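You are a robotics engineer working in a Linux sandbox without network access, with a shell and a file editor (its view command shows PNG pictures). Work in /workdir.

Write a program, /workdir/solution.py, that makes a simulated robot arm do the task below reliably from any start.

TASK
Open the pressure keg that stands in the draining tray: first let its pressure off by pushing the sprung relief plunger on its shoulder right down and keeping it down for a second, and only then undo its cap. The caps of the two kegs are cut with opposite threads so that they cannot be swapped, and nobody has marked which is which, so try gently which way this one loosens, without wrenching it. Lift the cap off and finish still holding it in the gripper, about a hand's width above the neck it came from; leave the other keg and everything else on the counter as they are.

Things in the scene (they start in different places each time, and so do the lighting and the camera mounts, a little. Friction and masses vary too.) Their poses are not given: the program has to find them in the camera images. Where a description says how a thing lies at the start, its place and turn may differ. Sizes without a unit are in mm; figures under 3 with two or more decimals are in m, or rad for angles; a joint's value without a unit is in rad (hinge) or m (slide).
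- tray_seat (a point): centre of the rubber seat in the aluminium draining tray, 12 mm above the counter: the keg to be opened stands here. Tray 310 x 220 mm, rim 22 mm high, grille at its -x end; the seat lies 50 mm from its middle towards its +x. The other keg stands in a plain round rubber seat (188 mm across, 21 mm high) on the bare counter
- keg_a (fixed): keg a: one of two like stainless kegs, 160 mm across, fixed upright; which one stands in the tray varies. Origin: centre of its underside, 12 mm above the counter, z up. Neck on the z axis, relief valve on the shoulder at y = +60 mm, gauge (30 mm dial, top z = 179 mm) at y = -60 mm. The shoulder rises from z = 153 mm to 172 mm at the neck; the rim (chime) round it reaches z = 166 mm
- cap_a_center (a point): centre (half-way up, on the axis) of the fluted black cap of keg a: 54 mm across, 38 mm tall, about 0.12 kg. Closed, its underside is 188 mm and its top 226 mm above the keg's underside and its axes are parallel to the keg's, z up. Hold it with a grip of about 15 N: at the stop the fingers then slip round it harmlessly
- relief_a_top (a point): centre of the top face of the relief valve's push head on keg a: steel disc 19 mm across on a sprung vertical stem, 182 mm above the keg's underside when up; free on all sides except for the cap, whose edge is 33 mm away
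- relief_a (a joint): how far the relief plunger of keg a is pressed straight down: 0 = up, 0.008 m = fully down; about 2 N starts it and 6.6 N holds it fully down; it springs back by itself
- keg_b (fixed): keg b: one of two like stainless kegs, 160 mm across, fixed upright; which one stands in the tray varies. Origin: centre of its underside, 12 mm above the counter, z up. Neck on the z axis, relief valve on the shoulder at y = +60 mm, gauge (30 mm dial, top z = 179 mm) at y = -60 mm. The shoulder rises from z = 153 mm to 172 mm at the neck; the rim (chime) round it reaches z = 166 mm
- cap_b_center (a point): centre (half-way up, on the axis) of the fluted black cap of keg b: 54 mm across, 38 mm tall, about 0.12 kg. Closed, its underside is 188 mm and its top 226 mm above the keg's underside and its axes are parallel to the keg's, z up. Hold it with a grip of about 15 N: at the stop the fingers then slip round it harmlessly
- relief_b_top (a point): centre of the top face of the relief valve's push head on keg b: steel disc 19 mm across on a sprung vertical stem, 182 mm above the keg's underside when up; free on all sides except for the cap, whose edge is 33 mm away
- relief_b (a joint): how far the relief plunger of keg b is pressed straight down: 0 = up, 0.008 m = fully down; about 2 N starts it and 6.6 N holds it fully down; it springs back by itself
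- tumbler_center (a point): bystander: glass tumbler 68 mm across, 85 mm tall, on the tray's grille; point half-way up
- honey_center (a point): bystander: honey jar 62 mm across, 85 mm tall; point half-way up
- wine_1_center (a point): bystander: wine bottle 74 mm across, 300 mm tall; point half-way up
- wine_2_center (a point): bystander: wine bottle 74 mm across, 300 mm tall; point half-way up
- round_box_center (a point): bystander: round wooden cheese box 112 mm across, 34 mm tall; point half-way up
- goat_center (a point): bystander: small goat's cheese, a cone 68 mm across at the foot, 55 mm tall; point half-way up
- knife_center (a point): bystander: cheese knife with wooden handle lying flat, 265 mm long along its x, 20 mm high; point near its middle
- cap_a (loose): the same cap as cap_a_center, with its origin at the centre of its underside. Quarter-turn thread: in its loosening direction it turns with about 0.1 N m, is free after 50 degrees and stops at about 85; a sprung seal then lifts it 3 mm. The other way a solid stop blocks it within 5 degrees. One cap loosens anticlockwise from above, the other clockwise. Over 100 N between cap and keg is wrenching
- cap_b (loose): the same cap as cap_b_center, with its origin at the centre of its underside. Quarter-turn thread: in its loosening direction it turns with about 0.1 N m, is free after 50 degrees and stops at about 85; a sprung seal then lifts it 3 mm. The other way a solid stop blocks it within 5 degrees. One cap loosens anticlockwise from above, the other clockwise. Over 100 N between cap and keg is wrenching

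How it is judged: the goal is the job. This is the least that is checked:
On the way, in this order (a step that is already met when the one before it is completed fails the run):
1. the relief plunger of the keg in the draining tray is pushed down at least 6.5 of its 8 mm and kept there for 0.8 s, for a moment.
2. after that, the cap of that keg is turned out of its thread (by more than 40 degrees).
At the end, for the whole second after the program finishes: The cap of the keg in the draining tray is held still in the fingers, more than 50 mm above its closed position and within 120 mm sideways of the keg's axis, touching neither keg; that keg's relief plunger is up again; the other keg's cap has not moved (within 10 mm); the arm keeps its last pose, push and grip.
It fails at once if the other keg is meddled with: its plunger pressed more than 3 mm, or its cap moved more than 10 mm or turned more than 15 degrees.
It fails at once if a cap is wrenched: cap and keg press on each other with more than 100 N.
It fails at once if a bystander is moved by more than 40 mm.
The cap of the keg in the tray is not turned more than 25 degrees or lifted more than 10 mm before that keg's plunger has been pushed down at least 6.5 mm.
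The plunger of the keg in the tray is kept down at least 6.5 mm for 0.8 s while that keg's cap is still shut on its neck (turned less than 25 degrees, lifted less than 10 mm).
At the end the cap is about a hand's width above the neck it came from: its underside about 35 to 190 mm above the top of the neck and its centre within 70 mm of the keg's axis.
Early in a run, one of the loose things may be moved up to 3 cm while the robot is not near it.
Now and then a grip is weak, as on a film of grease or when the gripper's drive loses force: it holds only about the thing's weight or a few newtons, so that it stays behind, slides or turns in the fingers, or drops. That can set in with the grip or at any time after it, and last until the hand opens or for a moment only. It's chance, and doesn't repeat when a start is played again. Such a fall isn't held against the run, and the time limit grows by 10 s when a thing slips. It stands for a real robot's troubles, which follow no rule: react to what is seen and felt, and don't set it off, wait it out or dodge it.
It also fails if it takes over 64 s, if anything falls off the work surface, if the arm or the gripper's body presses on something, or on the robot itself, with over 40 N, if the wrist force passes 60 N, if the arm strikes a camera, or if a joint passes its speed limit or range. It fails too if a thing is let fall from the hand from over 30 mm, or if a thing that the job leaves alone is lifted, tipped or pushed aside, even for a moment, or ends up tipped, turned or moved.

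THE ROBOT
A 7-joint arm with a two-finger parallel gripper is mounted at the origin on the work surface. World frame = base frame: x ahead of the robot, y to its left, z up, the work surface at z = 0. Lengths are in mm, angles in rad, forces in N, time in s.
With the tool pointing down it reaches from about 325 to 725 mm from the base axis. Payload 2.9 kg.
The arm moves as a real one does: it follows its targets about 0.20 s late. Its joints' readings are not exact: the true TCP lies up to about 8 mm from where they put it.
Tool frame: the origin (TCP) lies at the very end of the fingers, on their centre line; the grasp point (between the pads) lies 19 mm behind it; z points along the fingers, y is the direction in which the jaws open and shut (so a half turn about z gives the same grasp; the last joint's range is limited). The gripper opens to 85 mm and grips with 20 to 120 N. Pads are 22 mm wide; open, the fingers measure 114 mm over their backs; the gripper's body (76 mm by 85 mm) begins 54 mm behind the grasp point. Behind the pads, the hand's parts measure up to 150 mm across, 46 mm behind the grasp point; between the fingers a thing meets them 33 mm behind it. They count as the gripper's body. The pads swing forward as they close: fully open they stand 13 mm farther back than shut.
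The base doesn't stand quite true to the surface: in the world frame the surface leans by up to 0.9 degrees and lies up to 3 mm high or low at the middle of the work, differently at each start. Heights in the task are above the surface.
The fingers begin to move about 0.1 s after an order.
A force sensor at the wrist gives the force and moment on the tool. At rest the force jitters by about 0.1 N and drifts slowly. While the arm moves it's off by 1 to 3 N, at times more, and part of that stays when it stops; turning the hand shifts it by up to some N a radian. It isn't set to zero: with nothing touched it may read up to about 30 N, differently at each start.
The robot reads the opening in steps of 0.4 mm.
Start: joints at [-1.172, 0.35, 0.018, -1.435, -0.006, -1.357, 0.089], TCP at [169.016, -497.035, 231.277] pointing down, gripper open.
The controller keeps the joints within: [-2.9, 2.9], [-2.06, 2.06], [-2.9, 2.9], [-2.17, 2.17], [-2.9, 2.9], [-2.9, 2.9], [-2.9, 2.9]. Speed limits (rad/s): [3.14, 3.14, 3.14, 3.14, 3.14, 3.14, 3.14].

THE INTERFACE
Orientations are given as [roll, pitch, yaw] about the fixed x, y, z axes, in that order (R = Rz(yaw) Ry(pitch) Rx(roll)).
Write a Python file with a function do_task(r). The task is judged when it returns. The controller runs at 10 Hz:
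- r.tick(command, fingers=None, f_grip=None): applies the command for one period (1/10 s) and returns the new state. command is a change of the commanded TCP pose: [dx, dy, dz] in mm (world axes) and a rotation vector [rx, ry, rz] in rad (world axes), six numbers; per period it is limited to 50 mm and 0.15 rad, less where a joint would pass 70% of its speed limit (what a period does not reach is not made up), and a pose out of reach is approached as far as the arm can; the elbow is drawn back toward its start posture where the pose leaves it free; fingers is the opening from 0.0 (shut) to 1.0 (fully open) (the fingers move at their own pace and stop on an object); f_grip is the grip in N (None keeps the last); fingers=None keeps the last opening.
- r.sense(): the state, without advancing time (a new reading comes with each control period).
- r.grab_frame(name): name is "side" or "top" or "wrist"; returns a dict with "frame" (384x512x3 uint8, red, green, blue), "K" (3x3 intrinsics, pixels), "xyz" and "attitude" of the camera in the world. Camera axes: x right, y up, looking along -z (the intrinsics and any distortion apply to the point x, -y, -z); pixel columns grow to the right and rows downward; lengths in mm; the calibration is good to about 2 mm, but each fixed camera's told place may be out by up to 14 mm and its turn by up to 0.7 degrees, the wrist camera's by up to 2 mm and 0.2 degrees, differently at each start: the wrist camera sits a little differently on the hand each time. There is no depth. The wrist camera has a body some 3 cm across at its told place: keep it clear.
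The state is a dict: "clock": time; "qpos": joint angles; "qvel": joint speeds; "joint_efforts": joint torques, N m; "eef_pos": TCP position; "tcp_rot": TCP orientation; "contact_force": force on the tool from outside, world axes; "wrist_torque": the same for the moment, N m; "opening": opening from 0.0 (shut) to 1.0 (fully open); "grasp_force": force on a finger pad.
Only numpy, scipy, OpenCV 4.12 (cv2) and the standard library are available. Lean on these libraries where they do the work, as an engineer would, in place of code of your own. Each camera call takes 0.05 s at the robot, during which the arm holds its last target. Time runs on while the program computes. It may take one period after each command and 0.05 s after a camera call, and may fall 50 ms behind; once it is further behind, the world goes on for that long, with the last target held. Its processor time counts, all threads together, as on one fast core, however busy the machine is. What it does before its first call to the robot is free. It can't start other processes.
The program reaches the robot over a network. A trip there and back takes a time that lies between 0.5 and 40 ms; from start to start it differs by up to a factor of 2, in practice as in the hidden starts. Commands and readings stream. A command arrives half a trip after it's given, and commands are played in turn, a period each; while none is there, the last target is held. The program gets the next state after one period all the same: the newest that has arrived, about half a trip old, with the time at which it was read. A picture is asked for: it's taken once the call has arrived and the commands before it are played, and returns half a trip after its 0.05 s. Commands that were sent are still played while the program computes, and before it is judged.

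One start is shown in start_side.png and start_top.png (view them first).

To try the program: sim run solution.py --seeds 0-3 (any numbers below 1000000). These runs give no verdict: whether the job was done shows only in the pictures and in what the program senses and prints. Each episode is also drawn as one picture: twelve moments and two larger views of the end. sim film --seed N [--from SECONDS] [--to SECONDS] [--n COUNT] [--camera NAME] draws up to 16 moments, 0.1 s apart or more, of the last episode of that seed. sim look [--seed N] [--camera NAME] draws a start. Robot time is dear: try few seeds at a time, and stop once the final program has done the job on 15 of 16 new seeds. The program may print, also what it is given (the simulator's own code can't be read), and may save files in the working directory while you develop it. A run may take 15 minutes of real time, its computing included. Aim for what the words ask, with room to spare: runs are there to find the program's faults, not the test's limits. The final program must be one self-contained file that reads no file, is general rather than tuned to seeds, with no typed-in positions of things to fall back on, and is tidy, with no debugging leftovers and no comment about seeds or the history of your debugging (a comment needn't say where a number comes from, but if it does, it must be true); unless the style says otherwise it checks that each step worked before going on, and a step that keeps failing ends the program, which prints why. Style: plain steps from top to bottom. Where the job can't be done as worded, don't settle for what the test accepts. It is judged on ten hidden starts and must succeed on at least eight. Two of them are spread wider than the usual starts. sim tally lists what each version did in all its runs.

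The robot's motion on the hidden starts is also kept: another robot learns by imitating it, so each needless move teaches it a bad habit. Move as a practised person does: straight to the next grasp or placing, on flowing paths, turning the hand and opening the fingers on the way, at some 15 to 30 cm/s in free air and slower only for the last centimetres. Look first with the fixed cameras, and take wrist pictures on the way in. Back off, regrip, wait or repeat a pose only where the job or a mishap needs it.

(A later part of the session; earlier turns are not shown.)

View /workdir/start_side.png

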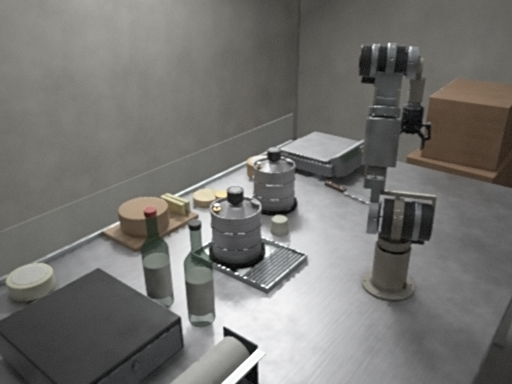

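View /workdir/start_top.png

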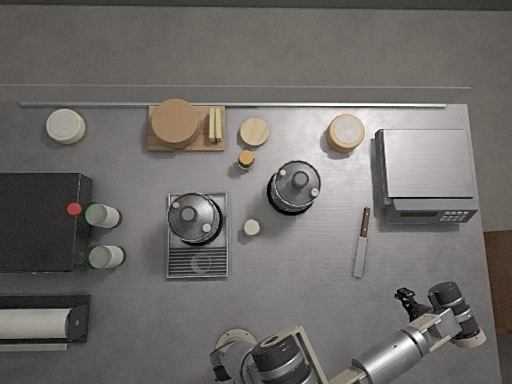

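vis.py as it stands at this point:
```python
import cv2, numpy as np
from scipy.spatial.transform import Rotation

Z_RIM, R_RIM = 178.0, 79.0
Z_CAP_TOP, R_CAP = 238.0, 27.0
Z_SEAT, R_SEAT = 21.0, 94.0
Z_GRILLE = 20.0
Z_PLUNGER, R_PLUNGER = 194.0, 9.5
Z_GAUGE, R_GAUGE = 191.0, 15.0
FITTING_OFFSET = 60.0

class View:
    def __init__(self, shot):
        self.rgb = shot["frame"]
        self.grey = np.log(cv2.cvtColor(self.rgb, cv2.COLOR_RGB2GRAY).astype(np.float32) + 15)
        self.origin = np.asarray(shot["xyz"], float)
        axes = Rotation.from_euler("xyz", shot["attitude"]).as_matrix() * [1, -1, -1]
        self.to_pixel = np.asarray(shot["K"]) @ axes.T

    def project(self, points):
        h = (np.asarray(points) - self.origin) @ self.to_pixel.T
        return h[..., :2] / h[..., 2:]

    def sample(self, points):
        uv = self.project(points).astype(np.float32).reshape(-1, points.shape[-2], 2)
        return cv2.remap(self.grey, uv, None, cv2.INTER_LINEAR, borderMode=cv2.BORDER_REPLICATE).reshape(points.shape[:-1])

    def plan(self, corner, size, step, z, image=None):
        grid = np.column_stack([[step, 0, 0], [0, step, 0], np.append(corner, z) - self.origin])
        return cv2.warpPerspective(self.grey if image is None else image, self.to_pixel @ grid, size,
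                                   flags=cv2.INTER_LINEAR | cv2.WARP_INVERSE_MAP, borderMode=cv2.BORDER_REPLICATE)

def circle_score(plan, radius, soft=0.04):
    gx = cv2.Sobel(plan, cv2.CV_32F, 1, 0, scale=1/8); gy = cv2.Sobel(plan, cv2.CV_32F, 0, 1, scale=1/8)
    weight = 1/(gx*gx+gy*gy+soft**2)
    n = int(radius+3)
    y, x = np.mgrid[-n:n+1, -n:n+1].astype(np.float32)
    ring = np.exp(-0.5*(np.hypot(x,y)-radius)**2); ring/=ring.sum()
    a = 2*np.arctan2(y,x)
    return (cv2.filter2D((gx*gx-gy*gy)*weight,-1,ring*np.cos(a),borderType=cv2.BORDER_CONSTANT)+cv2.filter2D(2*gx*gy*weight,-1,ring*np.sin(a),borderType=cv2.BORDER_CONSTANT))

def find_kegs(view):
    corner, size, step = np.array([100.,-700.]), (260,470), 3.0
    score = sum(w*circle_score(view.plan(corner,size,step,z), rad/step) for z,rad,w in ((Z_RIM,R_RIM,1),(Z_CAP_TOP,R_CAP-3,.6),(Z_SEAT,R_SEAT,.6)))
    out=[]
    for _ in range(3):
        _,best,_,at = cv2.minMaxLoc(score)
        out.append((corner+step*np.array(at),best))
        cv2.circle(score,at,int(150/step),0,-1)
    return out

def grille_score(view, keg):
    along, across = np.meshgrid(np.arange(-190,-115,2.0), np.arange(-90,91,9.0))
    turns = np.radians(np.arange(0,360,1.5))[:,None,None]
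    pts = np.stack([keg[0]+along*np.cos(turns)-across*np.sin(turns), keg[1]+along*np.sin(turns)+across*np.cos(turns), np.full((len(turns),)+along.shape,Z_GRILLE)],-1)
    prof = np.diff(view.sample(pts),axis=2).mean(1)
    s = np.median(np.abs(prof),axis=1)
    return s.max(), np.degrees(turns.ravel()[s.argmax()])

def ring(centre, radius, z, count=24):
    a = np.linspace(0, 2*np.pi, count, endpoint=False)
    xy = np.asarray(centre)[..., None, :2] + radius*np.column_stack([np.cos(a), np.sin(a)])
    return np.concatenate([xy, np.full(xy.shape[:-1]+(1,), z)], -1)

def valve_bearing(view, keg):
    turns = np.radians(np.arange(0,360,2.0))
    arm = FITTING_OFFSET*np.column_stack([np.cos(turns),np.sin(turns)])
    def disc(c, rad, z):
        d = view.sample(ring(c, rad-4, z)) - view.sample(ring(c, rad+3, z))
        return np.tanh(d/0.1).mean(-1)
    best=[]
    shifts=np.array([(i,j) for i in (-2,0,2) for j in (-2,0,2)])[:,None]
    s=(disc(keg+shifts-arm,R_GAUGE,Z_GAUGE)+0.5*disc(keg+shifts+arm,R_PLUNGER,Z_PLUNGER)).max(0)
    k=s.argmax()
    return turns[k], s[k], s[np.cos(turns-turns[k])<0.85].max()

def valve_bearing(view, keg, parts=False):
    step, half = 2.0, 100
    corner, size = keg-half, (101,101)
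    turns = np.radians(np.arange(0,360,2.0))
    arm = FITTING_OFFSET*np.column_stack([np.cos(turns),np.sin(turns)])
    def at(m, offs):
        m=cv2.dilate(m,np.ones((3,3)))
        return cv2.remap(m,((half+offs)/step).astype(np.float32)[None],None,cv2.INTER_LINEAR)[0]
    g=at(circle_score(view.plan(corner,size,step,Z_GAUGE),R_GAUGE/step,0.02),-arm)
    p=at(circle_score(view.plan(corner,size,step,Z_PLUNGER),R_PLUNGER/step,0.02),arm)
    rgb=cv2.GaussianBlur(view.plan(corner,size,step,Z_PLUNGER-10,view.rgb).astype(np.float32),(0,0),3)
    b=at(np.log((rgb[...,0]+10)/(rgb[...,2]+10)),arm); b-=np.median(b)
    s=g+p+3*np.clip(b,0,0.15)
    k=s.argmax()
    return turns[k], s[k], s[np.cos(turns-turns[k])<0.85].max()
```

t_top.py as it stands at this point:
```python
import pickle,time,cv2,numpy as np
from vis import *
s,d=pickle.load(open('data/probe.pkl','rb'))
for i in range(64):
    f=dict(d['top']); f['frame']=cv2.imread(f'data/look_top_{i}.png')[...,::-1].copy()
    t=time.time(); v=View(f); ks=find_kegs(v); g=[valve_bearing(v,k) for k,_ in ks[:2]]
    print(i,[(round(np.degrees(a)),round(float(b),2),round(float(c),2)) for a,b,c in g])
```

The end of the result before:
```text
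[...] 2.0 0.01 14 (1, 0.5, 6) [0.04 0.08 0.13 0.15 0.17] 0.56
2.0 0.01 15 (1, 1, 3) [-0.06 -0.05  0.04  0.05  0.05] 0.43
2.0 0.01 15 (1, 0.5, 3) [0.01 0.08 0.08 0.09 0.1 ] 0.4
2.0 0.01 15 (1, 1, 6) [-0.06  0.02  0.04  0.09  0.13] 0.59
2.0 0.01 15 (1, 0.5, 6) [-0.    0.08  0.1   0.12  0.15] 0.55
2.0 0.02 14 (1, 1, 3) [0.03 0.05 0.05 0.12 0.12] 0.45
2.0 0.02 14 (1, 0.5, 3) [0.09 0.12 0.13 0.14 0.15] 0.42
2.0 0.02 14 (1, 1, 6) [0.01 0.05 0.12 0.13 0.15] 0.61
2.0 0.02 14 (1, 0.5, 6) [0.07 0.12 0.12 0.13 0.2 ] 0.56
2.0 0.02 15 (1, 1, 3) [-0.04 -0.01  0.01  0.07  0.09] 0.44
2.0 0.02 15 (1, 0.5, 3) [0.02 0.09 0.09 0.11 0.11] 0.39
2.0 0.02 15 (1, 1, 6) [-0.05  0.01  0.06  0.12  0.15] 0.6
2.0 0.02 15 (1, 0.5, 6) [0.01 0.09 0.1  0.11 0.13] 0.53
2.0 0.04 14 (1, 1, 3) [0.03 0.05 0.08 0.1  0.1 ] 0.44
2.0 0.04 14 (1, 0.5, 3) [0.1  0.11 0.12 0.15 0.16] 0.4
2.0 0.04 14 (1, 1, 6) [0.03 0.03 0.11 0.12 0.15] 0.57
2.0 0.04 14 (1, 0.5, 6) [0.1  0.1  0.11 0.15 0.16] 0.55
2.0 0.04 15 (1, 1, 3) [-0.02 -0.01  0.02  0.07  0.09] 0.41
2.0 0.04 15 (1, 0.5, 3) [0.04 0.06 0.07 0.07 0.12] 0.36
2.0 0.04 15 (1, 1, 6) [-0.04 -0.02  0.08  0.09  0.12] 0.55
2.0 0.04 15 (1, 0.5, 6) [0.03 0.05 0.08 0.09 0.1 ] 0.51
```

```bash
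cd /workdir; python3 - <<'E'
s=open('vis.py').read()
i=s.index('def valve_bearing(view, keg):'); 
s=s[:i]+'''
def valve_bearing(view, keg):
    step, half = 1.5, 90
    corner, size = keg-half, (121,121)
    turns = np.radians(np.arange(0,360,2.0))
    arm = FITTING_OFFSET*np.column_stack([np.cos(turns),np.sin(turns)])
    def at(m, offs):
        m=cv2.dilate(m,np.ones((3,3)))
        return cv2.remap(m,((half+offs)/step).astype(np.float32)[None],None,cv2.INTER_LINEAR)[0]
    g=at(circle_score(view.plan(corner,size,step,Z_GAUGE),14/step),-arm)
    p=at(circle_score(view.plan(corner,size,step,Z_PLUNGER),R_PLUNGER/step),arm)
    rgb=cv2.GaussianBlur(view.plan(corner,size,step,Z_PLUNGER-10,view.rgb).astype(np.float32),(0,0),4)
    b=at(np.log((rgb[...,0]+10)/(rgb[...,2]+10)),arm); b-=np.median(b)
    s=g+0.5*p+5*np.clip(b,0,0.2)
    k=s.argmax()
    return turns[k], s[k], s[np.cos(turns-turns[k])<0.85].max()
'''
open('vis.py','w').write(s)
open('survey.py','w').write(s+'''
import pickle
def wrap(a): return (a+np.pi)%(2*np.pi)-np.pi
def do_task(r):
    top=r.grab_frame('top'); v=View(top)
    ks=[k for k,_ in find_kegs(v)[:2]]
    keg=max(ks,key=lambda k:grille_score(v,k)[0]); b=valve_bearing(v,keg)[0]
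    s=r.sense(); pos=s['eef_pos'].copy(); R=Rotation.from_euler('xyz',s['tcp_rot']); 
    valve=keg+60*np.array([np.cos(b),np.sin(b)])
    az=np.arctan2(valve[1],valve[0]); rel=wrap(b-np.pi-az)
    if abs(rel)>2.45: rel=wrap(rel+np.pi)
    yaw=s['tcp_rot'][2]; gy=az+rel
    log=[]; shots=[]; vel=np.zeros(3)
    def fly(pts,gy,fingers,speed=280):
        nonlocal pos,R,yaw,vel
        pts=[np.array(p,float) for p in pts]; n=0
        while True:
            if len(pts)>1 and np.linalg.norm(pts[0]-pos)<60: pts.pop(0)
            rem=np.linalg.norm(np.diff([pos]+pts,axis=0),axis=1)
            if rem.sum()<0.3: break
            want=(pts[0]-pos)/rem[0]*min(speed,np.sqrt(2*400*rem.sum()+400)-20,rem.sum()*10)
            dv=want-vel; vel=vel+dv*min(1,80/max(np.linalg.norm(dv),1e-9))
            d=vel*0.1
            yaw+=np.clip((gy-yaw)*min(1,np.linalg.norm(d)/max(rem.sum()-60,1)),-.12,.12)
            R2=Rotation.from_euler('xyz',[np.pi,0,yaw])
            st=r.tick(np.r_[d,(R2*R.inv()).as_rotvec()],fingers=fingers if rem.sum()<120 else None); R=R2; pos=pos+d
            log.append((pos.copy(),yaw,st)); n+=1
            if rem.sum()<260 and n%2==0: shots.append((r.grab_frame('wrist'),r.sense()))
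        for _ in range(6): log.append((pos.copy(),yaw,r.tick(np.zeros(6))))
        shots.append((r.grab_frame('wrist'),r.sense())); vel=vel*0
    d=valve-pos[:2]; d/=np.linalg.norm(d)
    fly([[*(pos[:2]+d*100+[40,0]),335],[*(valve-10*d),335],[*valve,255]],gy,0.0)
    fly([[*keg,275]],gy,1.0)
    pickle.dump((top,keg,b,log,shots),open(f'data/survey_{int(keg[0])}_{int(keg[1])}.pkl','wb'))
    print(keg,np.degrees(b),np.degrees(rel))
''')
E
sim run survey.py --seeds 0-2; ls data/*.pkl
```

```text
seed 0: ran (7.63 s)
  peaks (forces smoothed over 0.04 s; joint_speed as a share of its limit): {'wrist_N': 1.51, 'joint_speed': 0.22}
  printed:
    [553. 125.] 110.0 -88.81070179544801
seed 1: ran (6.3 s)
  peaks (forces smoothed over 0.04 s; joint_speed as a share of its limit): {'wrist_N': 1.72, 'joint_speed': 0.34}
  printed:
    [ 484. -325.] 59.99999999999999 -92.02261419855593
seed 2: ran (7.59 s)
  peaks (forces smoothed over 0.04 s; joint_speed as a share of its limit): {'wrist_N': 1.55, 'joint_speed': 0.22}
  printed:
    [478. 128.] 119.99999999999999 -81.885319841006
seed 0 drawn, picture: /workdir/pics/film_4_0.png
seed 1 drawn, picture: /workdir/pics/film_4_1.png
seed 2 drawn, picture: /workdir/pics/film_4_2.png
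3 run
data/probe.pkl
data/survey_478_128.pkl
data/survey_484_-325.pkl
data/survey_553_125.pkl
```

```bash
cd /workdir; cat > t4.py <<'E'
import pickle,glob,cv2,numpy as np
from vis import *
np.set_printoptions(precision=2,suppress=True,linewidth=200)
rows=[]
for fn in sorted(glob.glob('data/survey*')):
    top,keg,b,log,shots=pickle.load(open(fn,'rb'))
    print(fn,len(shots))
    for f,s in shots:
        R=Rotation.from_euler('xyz',s['tcp_rot'])
        print(s['clock'],s['eef_pos'],R.inv().apply(f['xyz']-s['eef_pos']),np.degrees((R.inv()*Rotation.from_euler('xyz',f['attitude'])).as_euler('xyz')))
    rows.append([shots[i][0]['frame'][...,::-1] for i in (1,3,5,len(shots)-5,len(shots)-1)])
for p,y,s in log: print(round(s['clock'],2),p,s['eef_pos']-p,np.degrees([y-s['tcp_rot'][2]]),s['contact_force'],s['wrist_torque'],round(s['opening'],2),s['qpos'][6].round(2))
cv2.imwrite('m.png',np.hstack([np.vstack(r) for r in rows]))
E
python3 t4.py
```

View /workdir/m.png

View /workdir/pics/film_4_0.png

```text
data/survey_478_128.pkl 11
2.55 [387.2   23.78 334.24] [  90.01    4.58 -141.95] [162.15   0.    90.23]
2.8333 [406.5   76.93 336.58] [  87.      2.37 -142.03] [162.15   0.01  90.03]
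3.1167 [424.65 127.99 337.22] [  85.51    1.43 -143.4 ] [162.14   0.    89.99]
3.4 [439.41 169.58 321.61] [  83.36   -1.22 -148.65] [162.2    0.03  90.  ]
3.6833 [447.42 184.31 293.09] [  78.75   -7.18 -150.74] [162.17  -0.12  89.92]
3.9667 [447.14 177.44 268.48] [  78.4    -8.15 -147.03] [162.1   -0.03  90.06]
4.75 [443.84 176.21 256.5 ] [  78.79   -7.25 -142.35] [162.16   0.05  89.97]
5.0333 [449.06 173.58 260.43] [  76.18   -6.55 -141.1 ] [162.21   0.01  90.22]
5.3167 [462.58 147.2  269.2 ] [  72.65   -7.29 -140.6 ] [162.16  -0.01  89.99]
5.6 [473.13 125.49 275.58] [  75.21   -7.64 -141.7 ] [162.14  -0.02  89.92]
6.2833 [474.1  129.   277.59] [  79.99   -7.09 -142.67] [162.14  -0.01  90.11]
data/survey_484_-325.pkl 11
1.3417 [ 366.37 -383.63  331.92] [  88.95   -0.21 -140.87] [162.11   0.05  88.49]
1.6167 [ 411.99 -349.58  335.25] [  84.72   -4.23 -142.04] [162.06  -0.04  88.25]
1.8917 [ 458.19 -314.5   336.46] [  87.53   -4.09 -143.29] [162.16   0.01  88.32]
2.1667 [ 495.22 -284.45  322.95] [  84.87   -4.96 -146.79] [162.15   0.15  89.17]
2.4417 [ 512.82 -272.95  291.11] [  80.31   -6.59 -150.26] [162.13  -0.15  89.92]
2.7167 [ 513.29 -274.42  265.3 ] [  78.72   -7.33 -146.41] [162.12  -0.04  89.95]
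3.4917 [ 513.57 -273.59  255.19] [  79.18   -7.43 -142.76] [162.15  -0.01  90.01]
3.7667 [ 512.02 -274.48  255.36] [  77.99   -7.41 -142.5 ] [162.14  -0.15  90.29]
4.0417 [ 497.32 -301.54  265.26] [  72.72   -7.49 -140.59] [162.17   0.02  89.91]
4.3167 [ 484.14 -323.3   273.41] [  77.52   -7.09 -141.79] [162.2    0.01  90.14]
4.9917 [ 483.87 -325.25  275.21] [  78.63   -7.54 -142.68] [162.14  -0.01  89.95]
data/survey_553_125.pkl 11
2.75 [464.52  51.02 336.15] [  90.32    4.08 -141.97] [162.16   0.01  90.02]
3.025 [489.66  95.65 338.57] [  84.35    0.23 -142.13] [162.15   0.01  89.69]
3.3 [510.83 146.24 333.71] [  85.41   -0.94 -145.6 ] [162.15  -0.06  90.  ]
3.575 [527.65 176.98 309.73] [  81.62   -3.36 -148.11] [162.25   0.24  89.98]
3.8583 [531.94 178.94 277.93] [  78.15   -7.56 -148.82] [162.01  -0.05  89.97]
4.1333 [530.57 178.11 261.59] [  78.84   -7.63 -144.66] [162.18  -0.03  89.99]
4.8083 [528.89 177.92 256.57] [  78.89   -7.29 -142.39] [162.16   0.04  89.98]
5.0833 [532.73 174.72 260.16] [  76.74   -6.75 -141.34] [162.22   0.04  90.19]
5.3667 [541.96 147.45 269.23] [  71.6    -7.66 -140.5 ] [162.12  -0.02  89.88]
5.65 [549.62 121.28 275.65] [  75.76   -7.38 -141.67] [162.13  -0.01  89.99]
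6.325 [549.74 127.02 277.56] [  79.93   -7.1  -142.78] [162.16   0.01  90.09]
0.17 [ 175.82 -489.67  233.81] [-4.29 -4.3  -5.14] [0.01] [  5.59  10.72 -17.89] [ 0.35 -0.02  0.1 ] 1.0 0.09
0.27 [ 184.36 -481.03  244.23] [-12.79 -12.94 -13.3 ] [0.21] [  5.5   10.36 -18.55] [ 0.35 -0.02  0.11] 1.0 0.09
0.37 [ 197.16 -468.08  259.86] [-26.11 -23.1  -22.96] [0.81] [  4.    10.79 -17.66] [0.3  0.06 0.1 ] 1.0 0.11
0.47 [ 212.09 -452.96  278.1 ] [-36.05 -29.65 -30.91] [1.17] [  4.39  10.13 -18.32] [0.34 0.07 0.1 ] 1.0 0.13
0.57 [ 227.02 -437.85  296.33] [-35.39 -32.54 -34.19] [0.8] [  5.03  11.59 -19.89] [0.34 0.02 0.11] 1.0 0.16
0.67 [ 240.9  -418.66  307.76] [-30.14 -36.58 -29.04] [0.21] [  5.36  11.16 -17.02] [ 0.35 -0.02  0.1 ] 1.0 0.2
0.77 [ 253.67 -395.49  312.35] [-26.28 -42.71 -18.09] [-0.07] [  4.05  10.03 -15.85] [ 0.36 -0.04  0.11] 1.0 0.24
0.87 [ 265.83 -370.28  313.35] [-25.29 -50.89  -5.82] [0.14] [  5.13   9.48 -17.63] [ 0.34 -0.01  0.11] 1.0 0.29
0.97 [ 277.99 -345.08  314.36] [-24.74 -55.26   0.27] [0.34] [  3.98   9.54 -18.62] [0.37 0.01 0.11] 1.0 0.34
1.07 [ 290.15 -319.88  315.36] [-24.49 -56.37   2.48] [0.41] [  5.1   12.29 -17.79] [0.37 0.   0.1 ] 1.0 0.39
1.17 [ 302.31 -294.68  316.37] [-24.14 -56.51   3.41] [0.39] [  5.98  10.36 -18.72] [0.37 0.01 0.11] 1.0 0.45
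1.27 [ 314.47 -269.48  317.37] [-23.63 -56.14   3.82] [0.25] [  4.81  10.89 -18.07] [0.37 0.   0.11] 1.0 0.51
1.37 [ 326.63 -244.28  318.38] [-23.35 -55.98   4.05] [0.14] [  5.22  12.63 -18.71] [0.37 0.01 0.11] 1.0 0.57
1.47 [ 338.79 -219.07  319.38] [-24.2  -56.15   4.18] [0.15] [  5.62  10.59 -18.35] [0.38 0.   0.11] 1.0 0.64
1.57 [ 350.95 -193.87  320.39] [-24.52 -55.97   4.19] [0.15] [  4.69  10.79 -17.83] [0.38 0.   0.1 ] 1.0 0.7
1.67 [ 363.11 -168.67  321.39] [-24.62 -55.89   4.2 ] [0.15] [  6.24   9.77 -17.69] [0.37 0.   0.11] 1.0 0.77
1.77 [ 375.27 -143.47  322.4 ] [-24.74 -55.83   4.2 ] [0.16] [  4.94  12.52 -18.75] [ 0.37 -0.    0.11] 1.0 0.84
1.87 [ 387.43 -118.27  323.4 ] [-24.86 -55.75   4.19] [0.16] [  6.14  10.28 -17.76] [0.38 0.01 0.11] 1.0 0.91
1.97 [399.59 -93.07 324.41] [-25.35 -55.57   3.77] [0.15] [  6.64   9.54 -18.04] [ 0.38 -0.01  0.1 ] 1.0 0.97
2.07 [411.75 -67.87 325.41] [-27.48 -54.73   2.81] [0.16] [  5.69  10.05 -18.87] [0.38 0.01 0.11] 1.0 1.04
2.17 [423.91 -42.66 326.42] [-28.77 -53.78   3.15] [0.16] [  4.67  10.62 -18.49] [ 0.37 -0.01  0.11] 1.0 1.11
2.27 [436.07 -17.46 327.42] [-29.07 -52.88   3.19] [0.16] [  5.32  11.56 -17.11] [0.37 0.01 0.11] 1.0 1.18
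2.37 [448.23   7.74 328.43] [-29.38 -53.06   3.32] [0.16] [  4.67  10.87 -18.34] [0.36 0.01 0.1 ] 1.0 1.25
2.47 [460.39  32.94 329.43] [-29.65 -53.15   3.44] [0.15] [  5.32  11.11 -17.77] [ 0.36 -0.    0.11] 1.0 1.32
2.57 [472.56  58.14 330.44] [-29.9  -53.23   3.58] [0.15] [  5.34  10.25 -17.3 ] [ 0.37 -0.01  0.1 ] 1.0 1.38
2.67 [484.72  83.34 331.44] [-30.14 -53.28   3.72] [0.14] [  5.41  10.7  -18.24] [0.37 0.01 0.1 ] 1.0 1.45
2.85 [496.88 108.55 332.45] [-22.83 -37.28   4.24] [0.01] [  5.45  10.25 -17.52] [0.39 0.02 0.11] 1.0 1.54
2.95 [509.04 133.75 333.45] [-27.74 -49.41   4.28] [0.52] [  5.85  10.67 -17.82] [0.36 0.01 0.11] 1.0 1.58
3.12 [519.41 155.16 327.64] [-20.17 -40.48  11.14] [0.88] [  5.78  11.2  -17.97] [ 0.37 -0.01  0.1 ] 1.0 1.65
3.23 [527.39 171.55 316.08] [-22.18 -38.32  21.57] [0.53] [  5.15   9.3  -17.13] [0.36 0.01 0.1 ] 0.9 1.68
3.4 [532.38 181.7  300.51] [-15.25 -22.24  26.2 ] [0.34] [  4.75  10.64 -17.28] [0.4  0.02 0.11] 0.6 1.73
3.5 [533.93 184.72 283.81] [-11.02 -14.86  34.07] [0.2] [  6.19  11.15 -18.53] [ 0.36 -0.02  0.11] 0.43 1.74
3.67 [533.26 183.18 270.54] [-2.73 -3.   27.02] [0.27] [  4.91  10.52 -18.26] [ 0.37 -0.01  0.11] 0.1 1.76
3.77 [532.79 182.11 261.25] [-1.19 -1.63 25.77] [0.33] [  5.66  10.45 -17.34] [ 0.37 -0.01  0.09] 0.0 1.76
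3.96 [532.52 181.49 255.91] [-1.2  -3.13 13.92] [0.38] [  5.26  11.11 -18.34] [ 0.36 -0.    0.11] 0.0 1.75
4.06 [532.48 181.38 255.  ] [-1.56 -3.1   9.66] [0.36] [  5.54  10.54 -17.36] [0.37 0.   0.11] 0.0 1.75
4.23 [532.48 181.38 255.  ] [-2.18 -3.26  4.34] [0.33] [  5.53  10.46 -17.87] [ 0.36 -0.    0.11] 0.0 1.74
4.33 [532.48 181.38 255.  ] [-2.31 -3.23  3.38] [0.32] [  5.41  10.75 -17.86] [ 0.36 -0.02  0.1 ] 0.0 1.74
4.43 [532.48 181.38 255.  ] [-2.81 -3.32  2.53] [0.31] [  5.21  10.85 -17.93] [ 0.37 -0.01  0.1 ] 0.0 1.74
4.53 [532.48 181.38 255.  ] [-3.51 -3.5   1.62] [0.29] [  5.56  11.02 -18.1 ] [ 0.36 -0.01  0.1 ] 0.0 1.74
4.63 [532.48 181.38 255.  ] [-4.26 -3.73  0.71] [0.27] [  5.64  10.86 -17.96] [ 0.36 -0.01  0.1 ] 0.0 1.73
4.73 [532.48 181.38 255.  ] [-4.02 -3.62  1.03] [0.28] [  5.57  10.49 -17.62] [ 0.35 -0.01  0.1 ] 0.0 1.73
4.91 [535.07 174.25 257.53] [-5.8   3.84 -0.51] [0.28] [  5.6   10.78 -18.03] [ 0.37 -0.    0.1 ] 0.0 1.73
5.01 [540.27 159.99 262.59] [-9.48 17.08 -4.43] [0.15] [  5.66  10.67 -18.06] [0.37 0.02 0.1 ] 0.11 1.72
5.18 [545.4  145.87 267.6 ] [-10.    21.14  -4.46] [-0.11] [  5.37   9.46 -18.38] [ 0.35 -0.    0.1 ] 0.42 1.69
5.28 [549.24 135.33 271.34] [-10.66  21.83  -5.23] [0.01] [  5.88  10.63 -18.29] [ 0.39 -0.    0.1 ] 0.6 1.67
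5.47 [551.78 128.34 273.81] [-6.41  7.09 -1.73] [0.59] [  4.93  10.43 -17.77] [ 0.36 -0.01  0.1 ] 0.9 1.63
5.57 [553. 125. 275.] [-5.13  1.26 -0.89] [0.91] [  5.03  10.07 -17.25] [ 0.35 -0.01  0.11] 1.0 1.62
5.75 [553. 125. 275.] [-2.78 -3.9   1.82] [0.66] [  5.61  10.47 -17.73] [ 0.35 -0.01  0.11] 1.0 1.6
5.85 [553. 125. 275.] [-2.55 -3.95  2.34] [0.5] [  5.5   10.68 -17.95] [ 0.35 -0.01  0.1 ] 1.0 1.6
5.95 [553. 125. 275.] [-2.51 -3.7   2.52] [0.41] [  5.76  10.67 -17.81] [ 0.35 -0.01  0.1 ] 1.0 1.6
6.05 [553. 125. 275.] [-2.61 -3.07  2.61] [0.32] [  5.42  10.69 -17.8 ] [ 0.36 -0.    0.11] 1.0 1.59
6.15 [553. 125. 275.] [-2.81 -1.89  2.65] [0.19] [  5.37  10.7  -17.77] [ 0.35 -0.01  0.1 ] 1.0 1.59
6.25 [553. 125. 275.] [-3.05  0.26  2.63] [-0.04] [  5.    10.38 -17.75] [ 0.35 -0.01  0.1 ] 1.0 1.59
```

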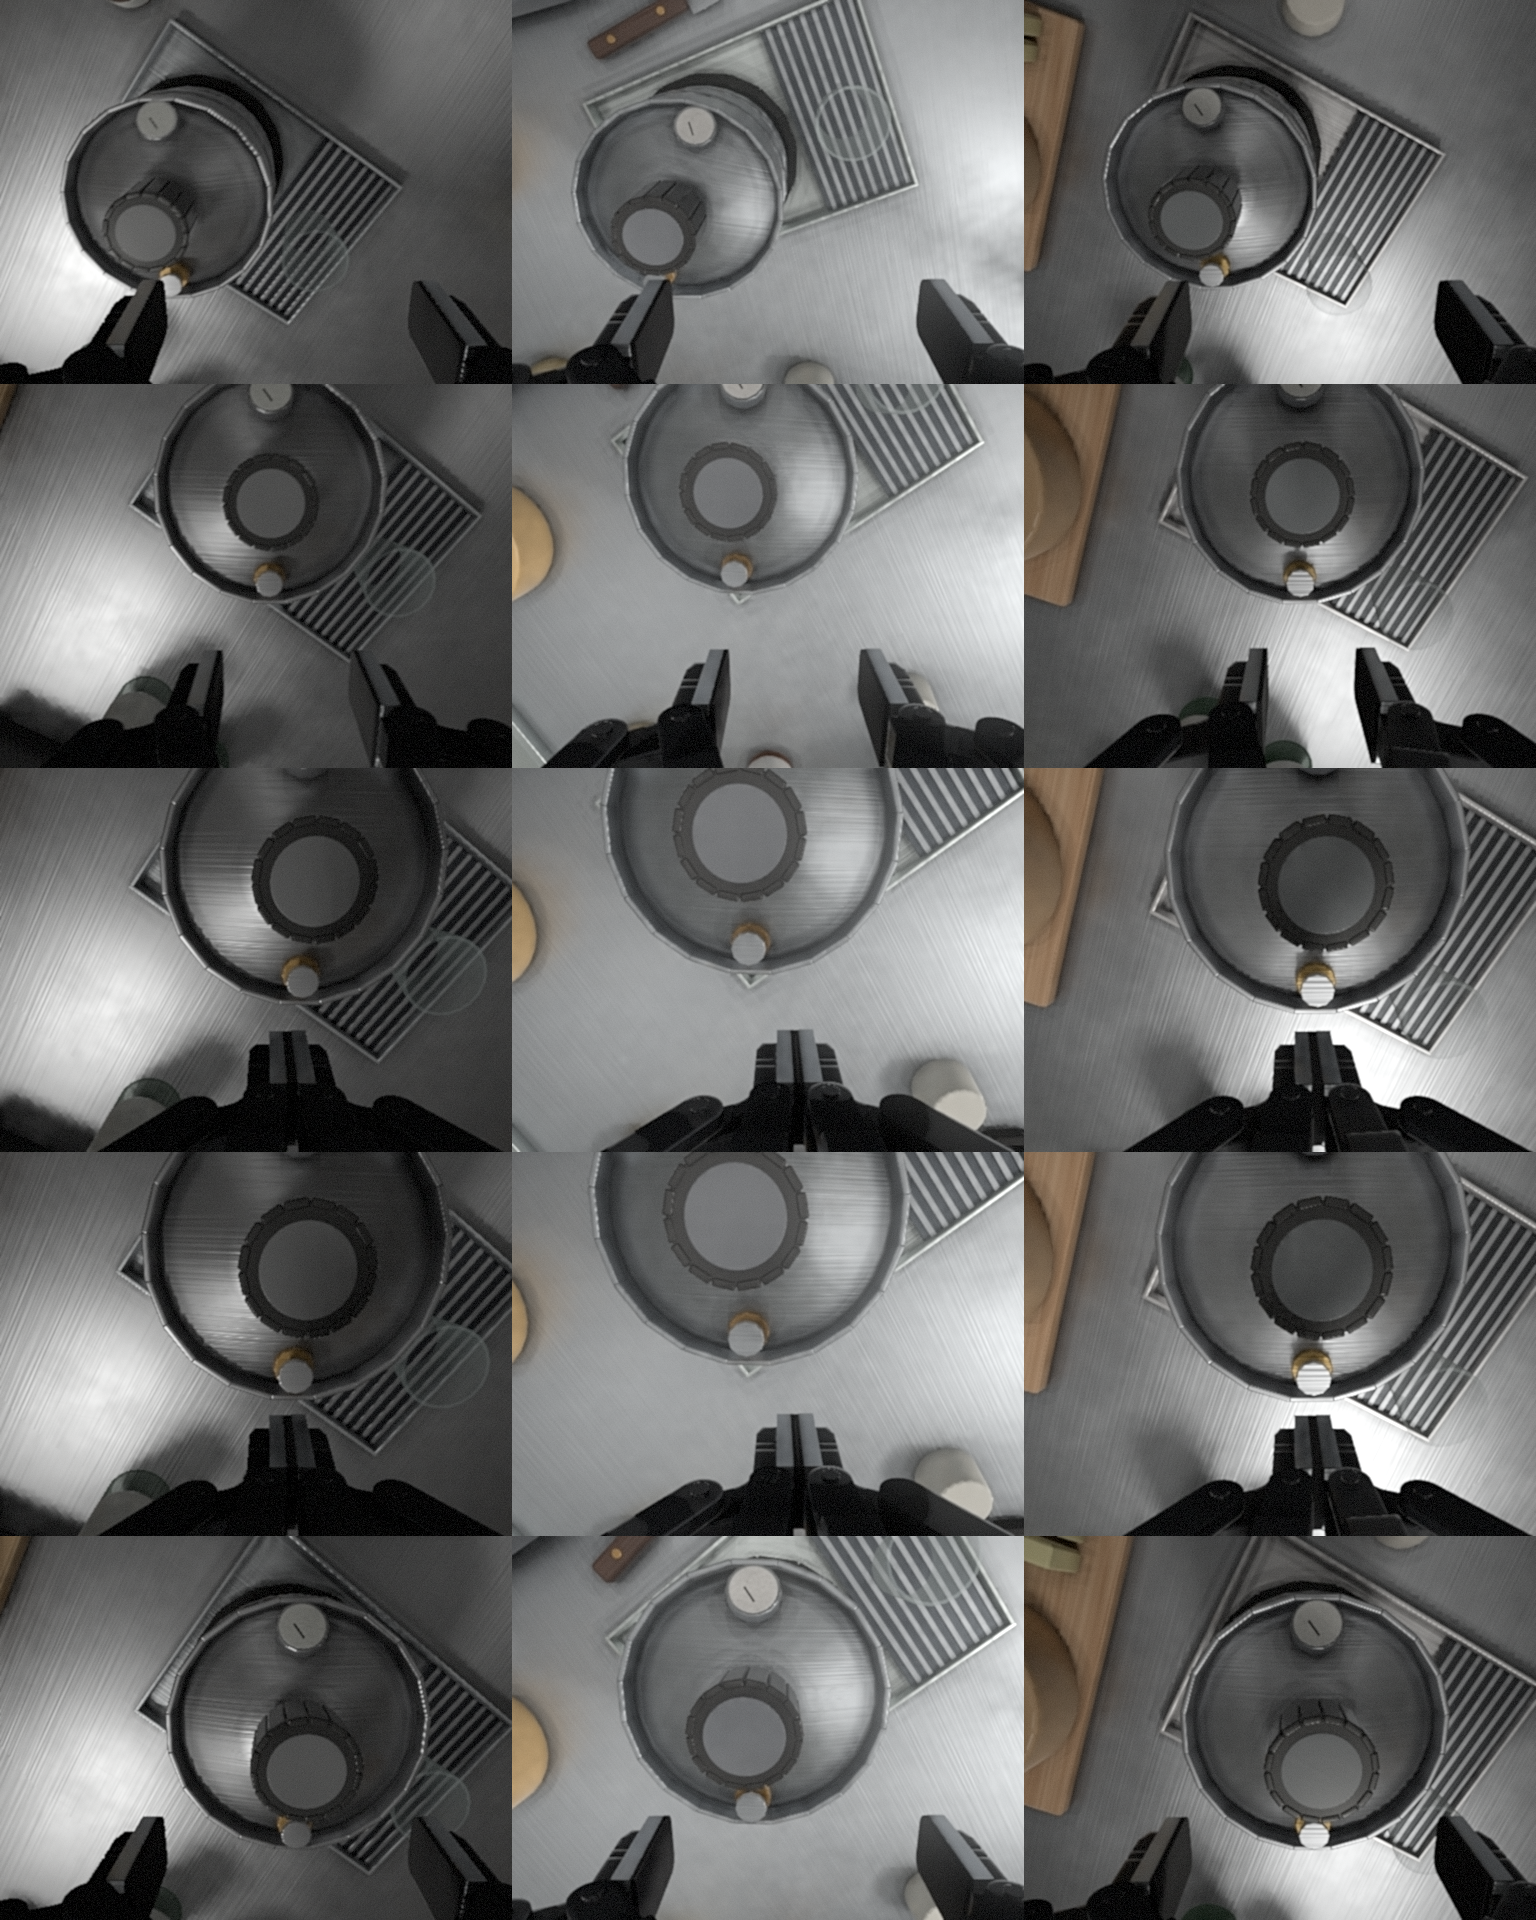

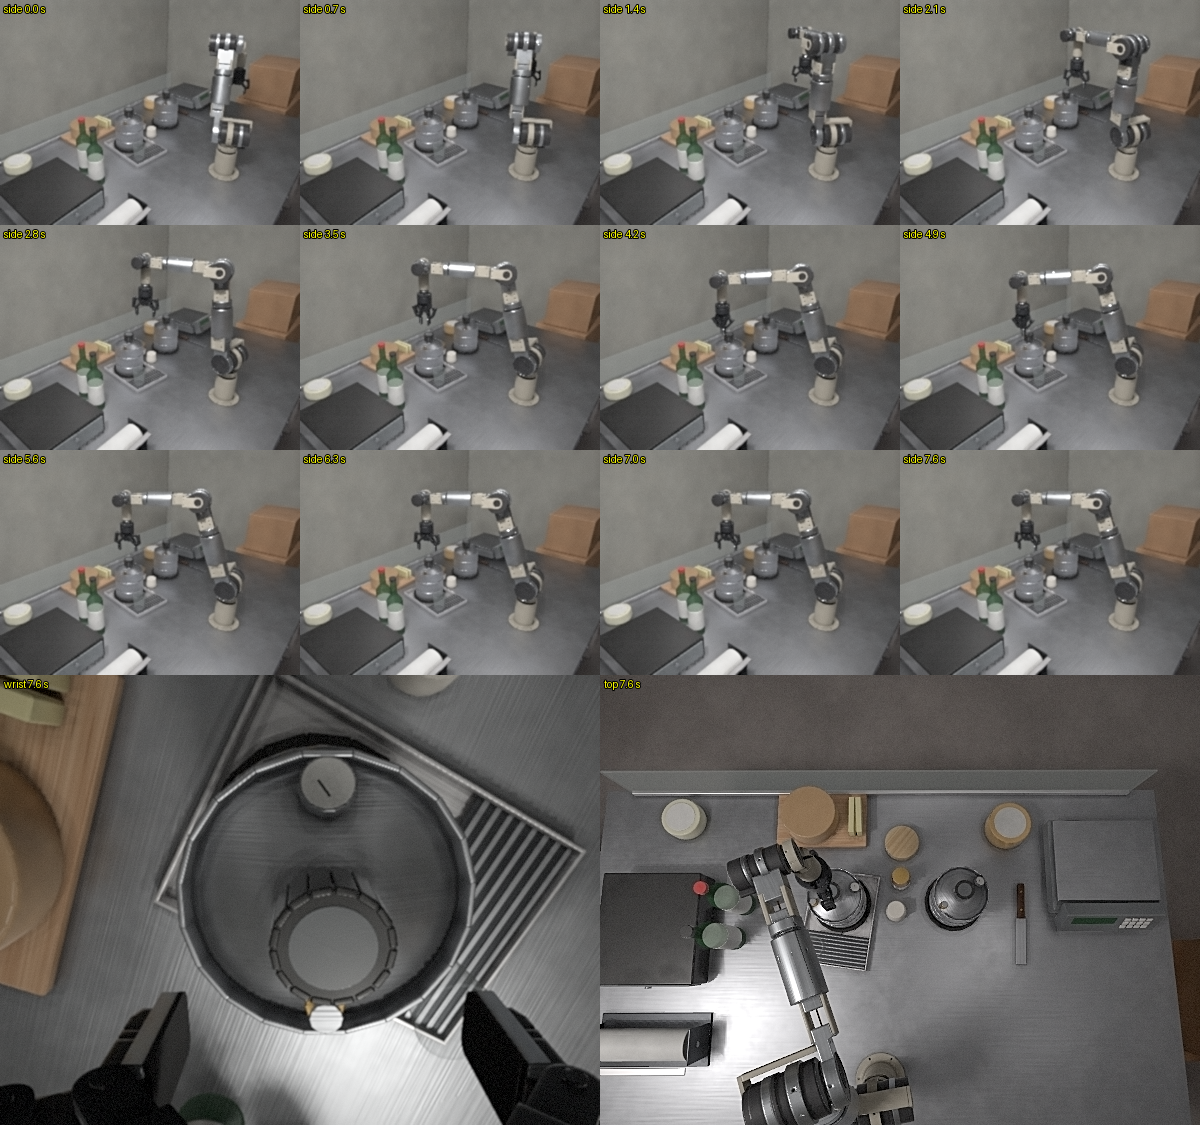

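```bash
cd /workdir; cat >> vis.py <<'E'

from scipy.optimize import least_squares
R_DISC=19.5
def on_plane(view, uv, z):
    rays = np.column_stack([uv, np.ones(len(uv))]) @ np.linalg.inv(view.to_pixel).T
    return view.origin + rays*((z-view.origin[2])/rays[:,2:])

def fit_disc(view, centre, radius, free_height):
    centre=np.array(centre,float)
    for reach in (3.0,1.5):
        radii=radius+np.arange(-reach,reach+.01,0.25)
        pts=np.stack([ring(centre,q,centre[2],48) for q in radii],1)
        slope=np.abs(cv2.GaussianBlur(np.gradient(view.sample(pts),axis=1),(5,1),1.0))
        w=np.maximum(slope-0.7*slope.max(1,keepdims=True),0)+1e-9
        uv=view.project((pts*w[...,None]).sum(1)/w.sum(1)[:,None])
        def miss(p):
            z=p[2] if free_height else centre[2]
            return np.linalg.norm(on_plane(view,uv,z)[:,:2]-p[:2],axis=1)-radius
        fit=least_squares(miss,centre[:2+free_height],loss='cauchy',f_scale=0.25,max_nfev=15)
        centre[:2+free_height]=fit.x
    return centre, np.mean(np.abs(fit.fun)<0.5)

def best_circle(view, near, half, circles, step=1.0):
    half=half+max(r for _,r in circles)+4
    n=int(2*half/step)
    score=sum(circle_score(view.plan(near-half,(n,n),step,z),r/step,0.02) for z,r in circles)
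    _,best,_,at=cv2.minMaxLoc(score)
    return near-half+step*np.array(at),best/len(circles)
E
cat > t5.py <<'E'
import pickle,glob,cv2,numpy as np,time
from vis import *
np.set_printoptions(precision=2,suppress=True,linewidth=200)
for fn in sorted(glob.glob('data/survey*')):
    top,keg,b,log,shots=pickle.load(open(fn,'rb'))
    print(fn,np.degrees(b))
    A=[];B=[];A2=[];B2=[]
    for f,s in shots:
        t=time.time(); v=View(f)
        c,sc=best_circle(v,keg,35,[(238,R_DISC),(238,26.5)])
        c,q=fit_disc(v,[*c,238],R_DISC,True)
        t1=time.time()
        bb=b
        p,sp=best_circle(v,c[:2]+60*np.array([np.cos(bb),np.sin(bb)]),8,[(c[2]-44,9.5)],0.5)
        p,qp=fit_disc(v,[*p,c[2]-44],9.5,False)
        print(s['eef_pos'],c,round(sc,2),round(q,2),p,round(sp,2),round(qp,2),np.linalg.norm((p-c)[:2]).round(2),round(t1-t,3),round(time.time()-t1,3))
        for x,qq,a_,b_ in((c,q,A,B),(p,qp,A2,B2)):
          if qq>.8:
            d=x-v.origin; d/=np.linalg.norm(d); M=np.eye(3)-np.outer(d,d); a_.append(M); b_.append(M@v.origin)
    print('tri',np.linalg.solve(sum(A),sum(B)),np.linalg.solve(sum(A2),sum(B2)))
E
python3 t5.py
```

```text
data/survey_478_128.pkl 119.99999999999999
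[387.2   23.78 334.24] [463.24 115.06 248.77] 0.51 0.62 [435.68 168.51 204.77] 0.25 0.4 60.13 0.03 0.016
[406.5   76.93 336.58] [464.71 114.2  255.14] 0.61 0.54 [436.53 163.52 211.14] 0.45 0.44 56.8 0.029 0.014
[424.65 127.99 337.22] [464.93 122.97 231.51] 0.65 0.98 [434.85 176.31 187.51] 0.79 0.67 61.24 0.016 0.012
[439.41 169.58 321.61] [464.62 121.96 231.17] 0.7 1.0 [434.79 175.44 187.17] 0.77 0.77 61.23 0.017 0.01
[447.42 184.31 293.09] [464.17 121.13 230.7 ] 0.66 1.0 [434.27 174.57 186.7 ] 0.73 0.67 61.24 0.021 0.013
[447.14 177.44 268.48] [464.11 121.1  231.63] 0.65 1.0 [434.2  174.56 187.63] 0.74 0.73 61.26 0.016 0.01
[443.84 176.21 256.5 ] [464.14 121.26 231.88] 0.66 0.98 [434.23 174.78 187.88] 0.74 0.75 61.31 0.018 0.009
[449.06 173.58 260.43] [464.19 121.24 232.06] 0.65 0.92 [434.27 174.62 188.06] 0.72 0.73 61.2 0.02 0.012
[462.58 147.2  269.2 ] [464.11 121.46 232.47] 0.63 0.92 [434.32 174.41 188.47] 0.75 0.62 60.76 0.022 0.011
[473.13 125.49 275.58] [463.84 122.02 232.48] 0.61 1.0 [434.13 174.93 188.48] 0.68 0.75 60.68 0.018 0.011
[474.1  129.   277.59] [463.48 122.42 232.03] 0.57 1.0 [433.9  175.07 188.03] 0.65 0.75 60.39 0.019 0.014
Traceback (most recent call last):
ValueError: not enough values to unpack (expected 2, got 0)

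During handling of the above exception, another exception occurred:

Traceback (most recent call last):
  File "/workdir/t5.py", line 20, in <module>
    print('tri',np.linalg.solve(sum(A),sum(B)),np.linalg.solve(sum(A2),sum(B2)))
                                               ~~~~~~~~~~~~~~~^^^^^^^^^^^^^^^^^
numpy.linalg.LinAlgError: 0-dimensional array given. Array must be at least two-dimensional
```

```bash
cd /workdir; sed -i 's/^R_DISC=19.5/R_DISC=19.0/' vis.py; sed -i 's/qq>.8/qq>.6/; s/\[(238,R_DISC),(238,26.5)\]/[(238,R_DISC)]/' t5.py; python3 t5.py
python3 - <<'E'
import pickle,glob,cv2,numpy as np
ims=[]
for fn in sorted(glob.glob('data/survey*')):
    top,keg,b,log,shots=pickle.load(open(fn,'rb'))
    ims.append(cv2.resize(shots[6][0]['frame'][30:330,190:390,::-1],None,fx=3,fy=3,interpolation=cv2.INTER_CUBIC))
cv2.imwrite('m.png',np.hstack(ims))
E
```

View /workdir/m.png

```text
data/survey_478_128.pkl 119.99999999999999
[387.2   23.78 334.24] [461.82 109.97 255.81] 0.62 0.46 [435.38 162.44 211.81] 0.24 0.38 58.76 0.023 0.015
[406.5   76.93 336.58] [464.92 122.6  234.51] 0.82 0.96 [435.36 175.36 190.51] 0.5 0.6 60.48 0.013 0.012
[424.65 127.99 337.22] [464.89 121.2  237.89] 0.86 1.0 [435.65 173.67 193.89] 0.74 0.69 60.07 0.011 0.01
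[439.41 169.58 321.61] [465.05 121.37 237.32] 0.84 1.0 [435.94 173.69 193.32] 0.73 0.75 59.87 0.012 0.009
[447.42 184.31 293.09] [464.89 121.09 236.22] 0.8 1.0 [435.78 173.32 192.22] 0.7 0.67 59.8 0.011 0.01
[447.14 177.44 268.48] [464.82 120.93 236.35] 0.76 1.0 [435.68 173.25 192.35] 0.72 0.75 59.89 0.011 0.01
[443.84 176.21 256.5 ] [464.78 121.03 236.15] 0.74 0.98 [435.54 173.44 192.15] 0.71 0.75 60.01 0.012 0.01
[449.06 173.58 260.43] [464.91 120.99 236.38] 0.75 0.9 [435.66 173.27 192.38] 0.7 0.67 59.91 0.011 0.009
[462.58 147.2  269.2 ] [465.15 120.57 237.09] 0.72 0.94 [435.89 172.38 193.09] 0.75 0.6 59.5 0.012 0.01
[473.13 125.49 275.58] [465.16 120.56 237.2 ] 0.8 1.0 [436.   172.49 193.2 ] 0.64 0.73 59.56 0.013 0.011
[474.1  129.   277.59] [464.93 120.93 236.86] 0.81 1.0 [435.8  172.76 192.86] 0.61 0.77 59.46 0.011 0.01
tri [464.94 121.04 236.86] [435.68 173.33 192.6 ]
data/survey_484_-325.pkl 59.99999999999999
[ 366.37 -383.63  331.92] [ 493.13 -352.34  237.36] 0.86 1.0 [ 504.86 -291.09  193.36] 0.36 0.46 62.37 0.012 0.015
[ 411.99 -349.58  335.25] [ 493.72 -352.34  236.84] 0.86 1.0 [ 527.16 -300.8   192.84] 0.23 0.42 61.45 0.011 0.012
[ 458.19 -314.5   336.46] [ 494.18 -352.4   236.42] 0.84 1.0 [ 523.71 -302.03  192.42] 0.85 0.9 58.39 0.013 0.01
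[ 495.22 -284.45  322.95] [ 494.45 -352.66  235.9 ] 0.82 1.0 [ 524.41 -301.8   191.9 ] 0.86 0.92 59.03 0.012 0.011
[ 512.82 -272.95  291.11] [ 494.49 -352.81  235.35] 0.79 1.0 [ 524.56 -301.64  191.35] 0.8 0.83 59.35 0.012 0.013
[ 513.29 -274.42  265.3 ] [ 494.43 -352.81  235.36] 0.78 1.0 [ 524.54 -301.57  191.36] 0.78 0.9 59.43 0.012 0.014
[ 513.57 -273.59  255.19] [ 494.43 -352.81  235.21] 0.77 1.0 [ 524.38 -301.8   191.21] 0.81 0.92 59.15 0.013 0.012
[ 512.02 -274.48  255.36] [ 494.42 -352.78  235.25] 0.77 1.0 [ 524.37 -301.77  191.25] 0.78 0.81 59.15 0.011 0.013
[ 497.32 -301.54  265.26] [ 494.38 -352.68  235.57] 0.78 1.0 [ 524.11 -302.12  191.57] 0.84 0.9 58.65 0.013 0.01
[ 484.14 -323.3   273.41] [ 494.28 -352.66  235.83] 0.8 1.0 [ 523.85 -302.37  191.83] 0.78 0.73 58.34 0.012 0.012
[ 483.87 -325.25  275.21] [ 494.28 -352.69  235.9 ] 0.8 1.0 [ 523.83 -302.42  191.9 ] 0.8 0.69 58.32 0.011 0.015
tri [ 494.16 -352.61  236.55] [ 524.93 -301.14  188.8 ]
data/survey_553_125.pkl 110.0
[464.52  51.02 336.15] [542.64 118.92 243.68] 0.77 0.94 [528.93 165.07 199.68] 0.25 0.4 48.15 0.012 0.014
[489.66  95.65 338.57] [543.48 120.15 242.01] 0.86 1.0 [522.87 176.24 198.01] 0.67 0.52 59.76 0.012 0.014
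[510.83 146.24 333.71] [543.95 120.68 241.9 ] 0.82 1.0 [523.04 177.1  197.9 ] 0.7 0.69 60.17 0.012 0.011
[527.65 176.98 309.73] [544.16 120.97 241.18] 0.83 1.0 [523.22 177.27 197.18] 0.62 0.58 60.07 0.012 0.016
[531.94 178.94 277.93] [544.19 120.97 240.87] 0.78 0.98 [523.68 177.82 196.87] 0.64 0.62 60.44 0.012 0.013
[530.57 178.11 261.59] [544.1  120.91 240.55] 0.75 1.0 [523.55 177.76 196.55] 0.61 0.62 60.45 0.011 0.015
[528.89 177.92 256.57] [544.   120.89 240.23] 0.75 1.0 [523.37 177.84 196.23] 0.63 0.71 60.57 0.012 0.013
[532.73 174.72 260.16] [544.02 120.92 240.22] 0.76 1.0 [523.35 177.8  196.22] 0.63 0.67 60.52 0.011 0.016
[541.96 147.45 269.23] [543.97 120.7  240.29] 0.74 1.0 [523.29 177.76 196.29] 0.64 0.62 60.69 0.013 0.011
[549.62 121.28 275.65] [543.54 121.53 238.15] 0.76 1.0 [522.47 178.76 194.15] 0.6 0.77 60.99 0.012 0.01
[549.74 127.02 277.56] [543.57 121.46 238.29] 0.76 1.0 [522.57 178.49 194.29] 0.64 0.81 60.78 0.011 0.012
tri [543.9  121.03 239.77] [523.  178.3 194.9]
```

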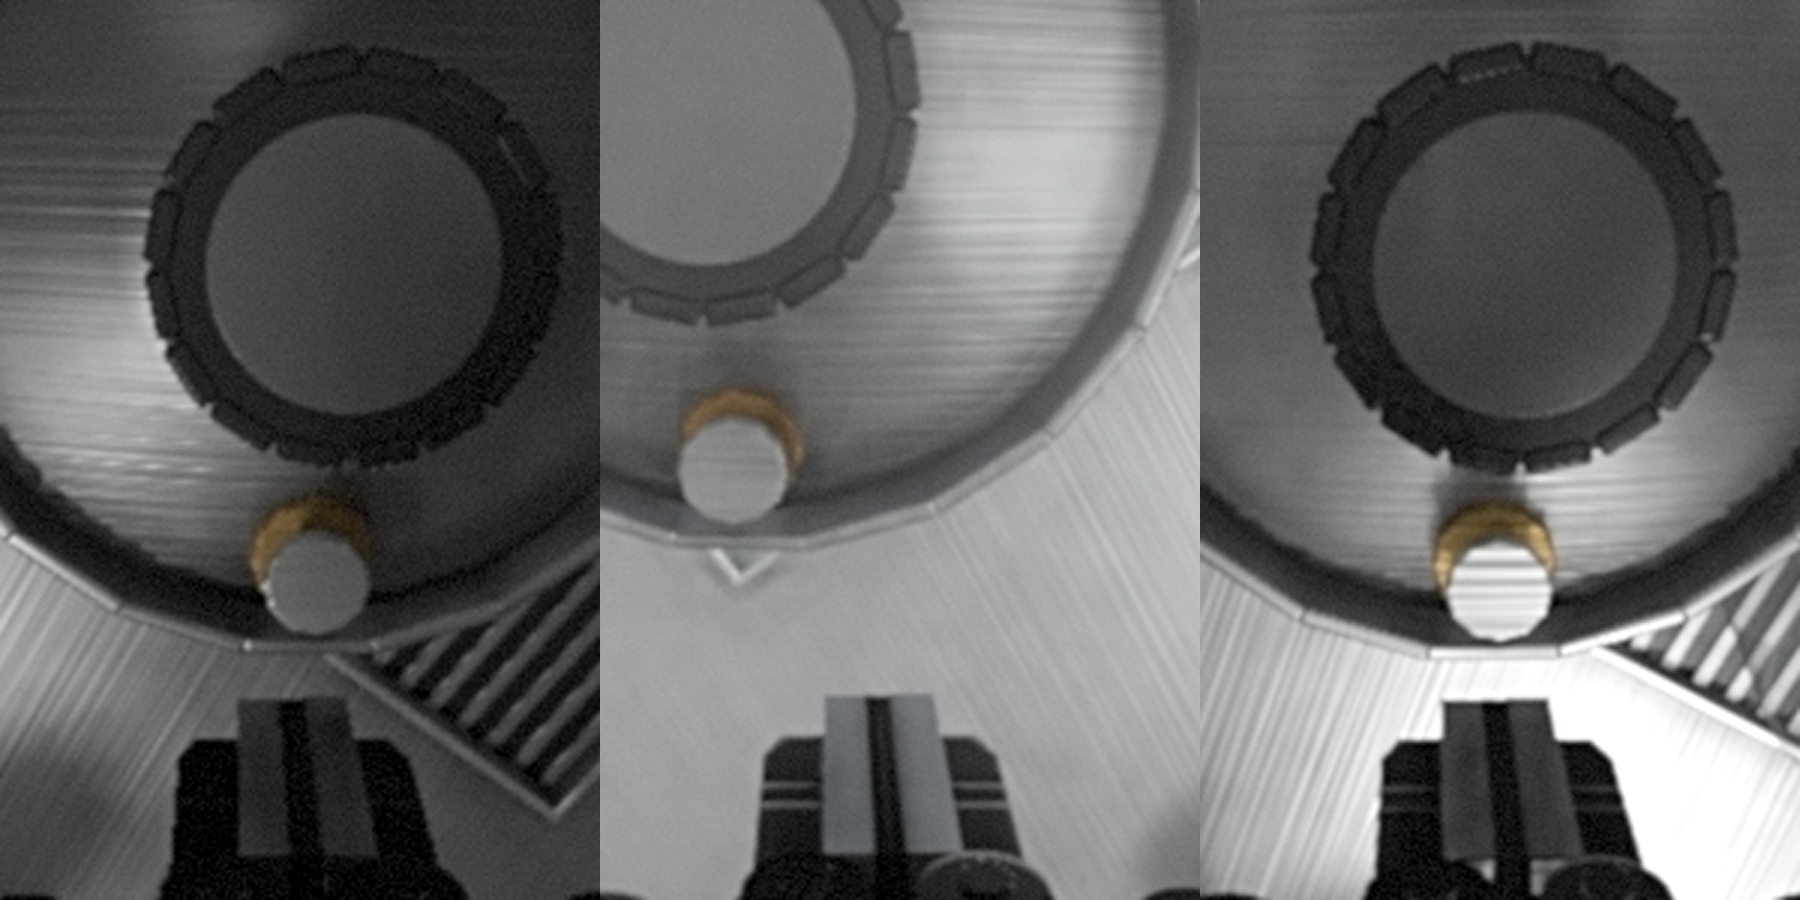

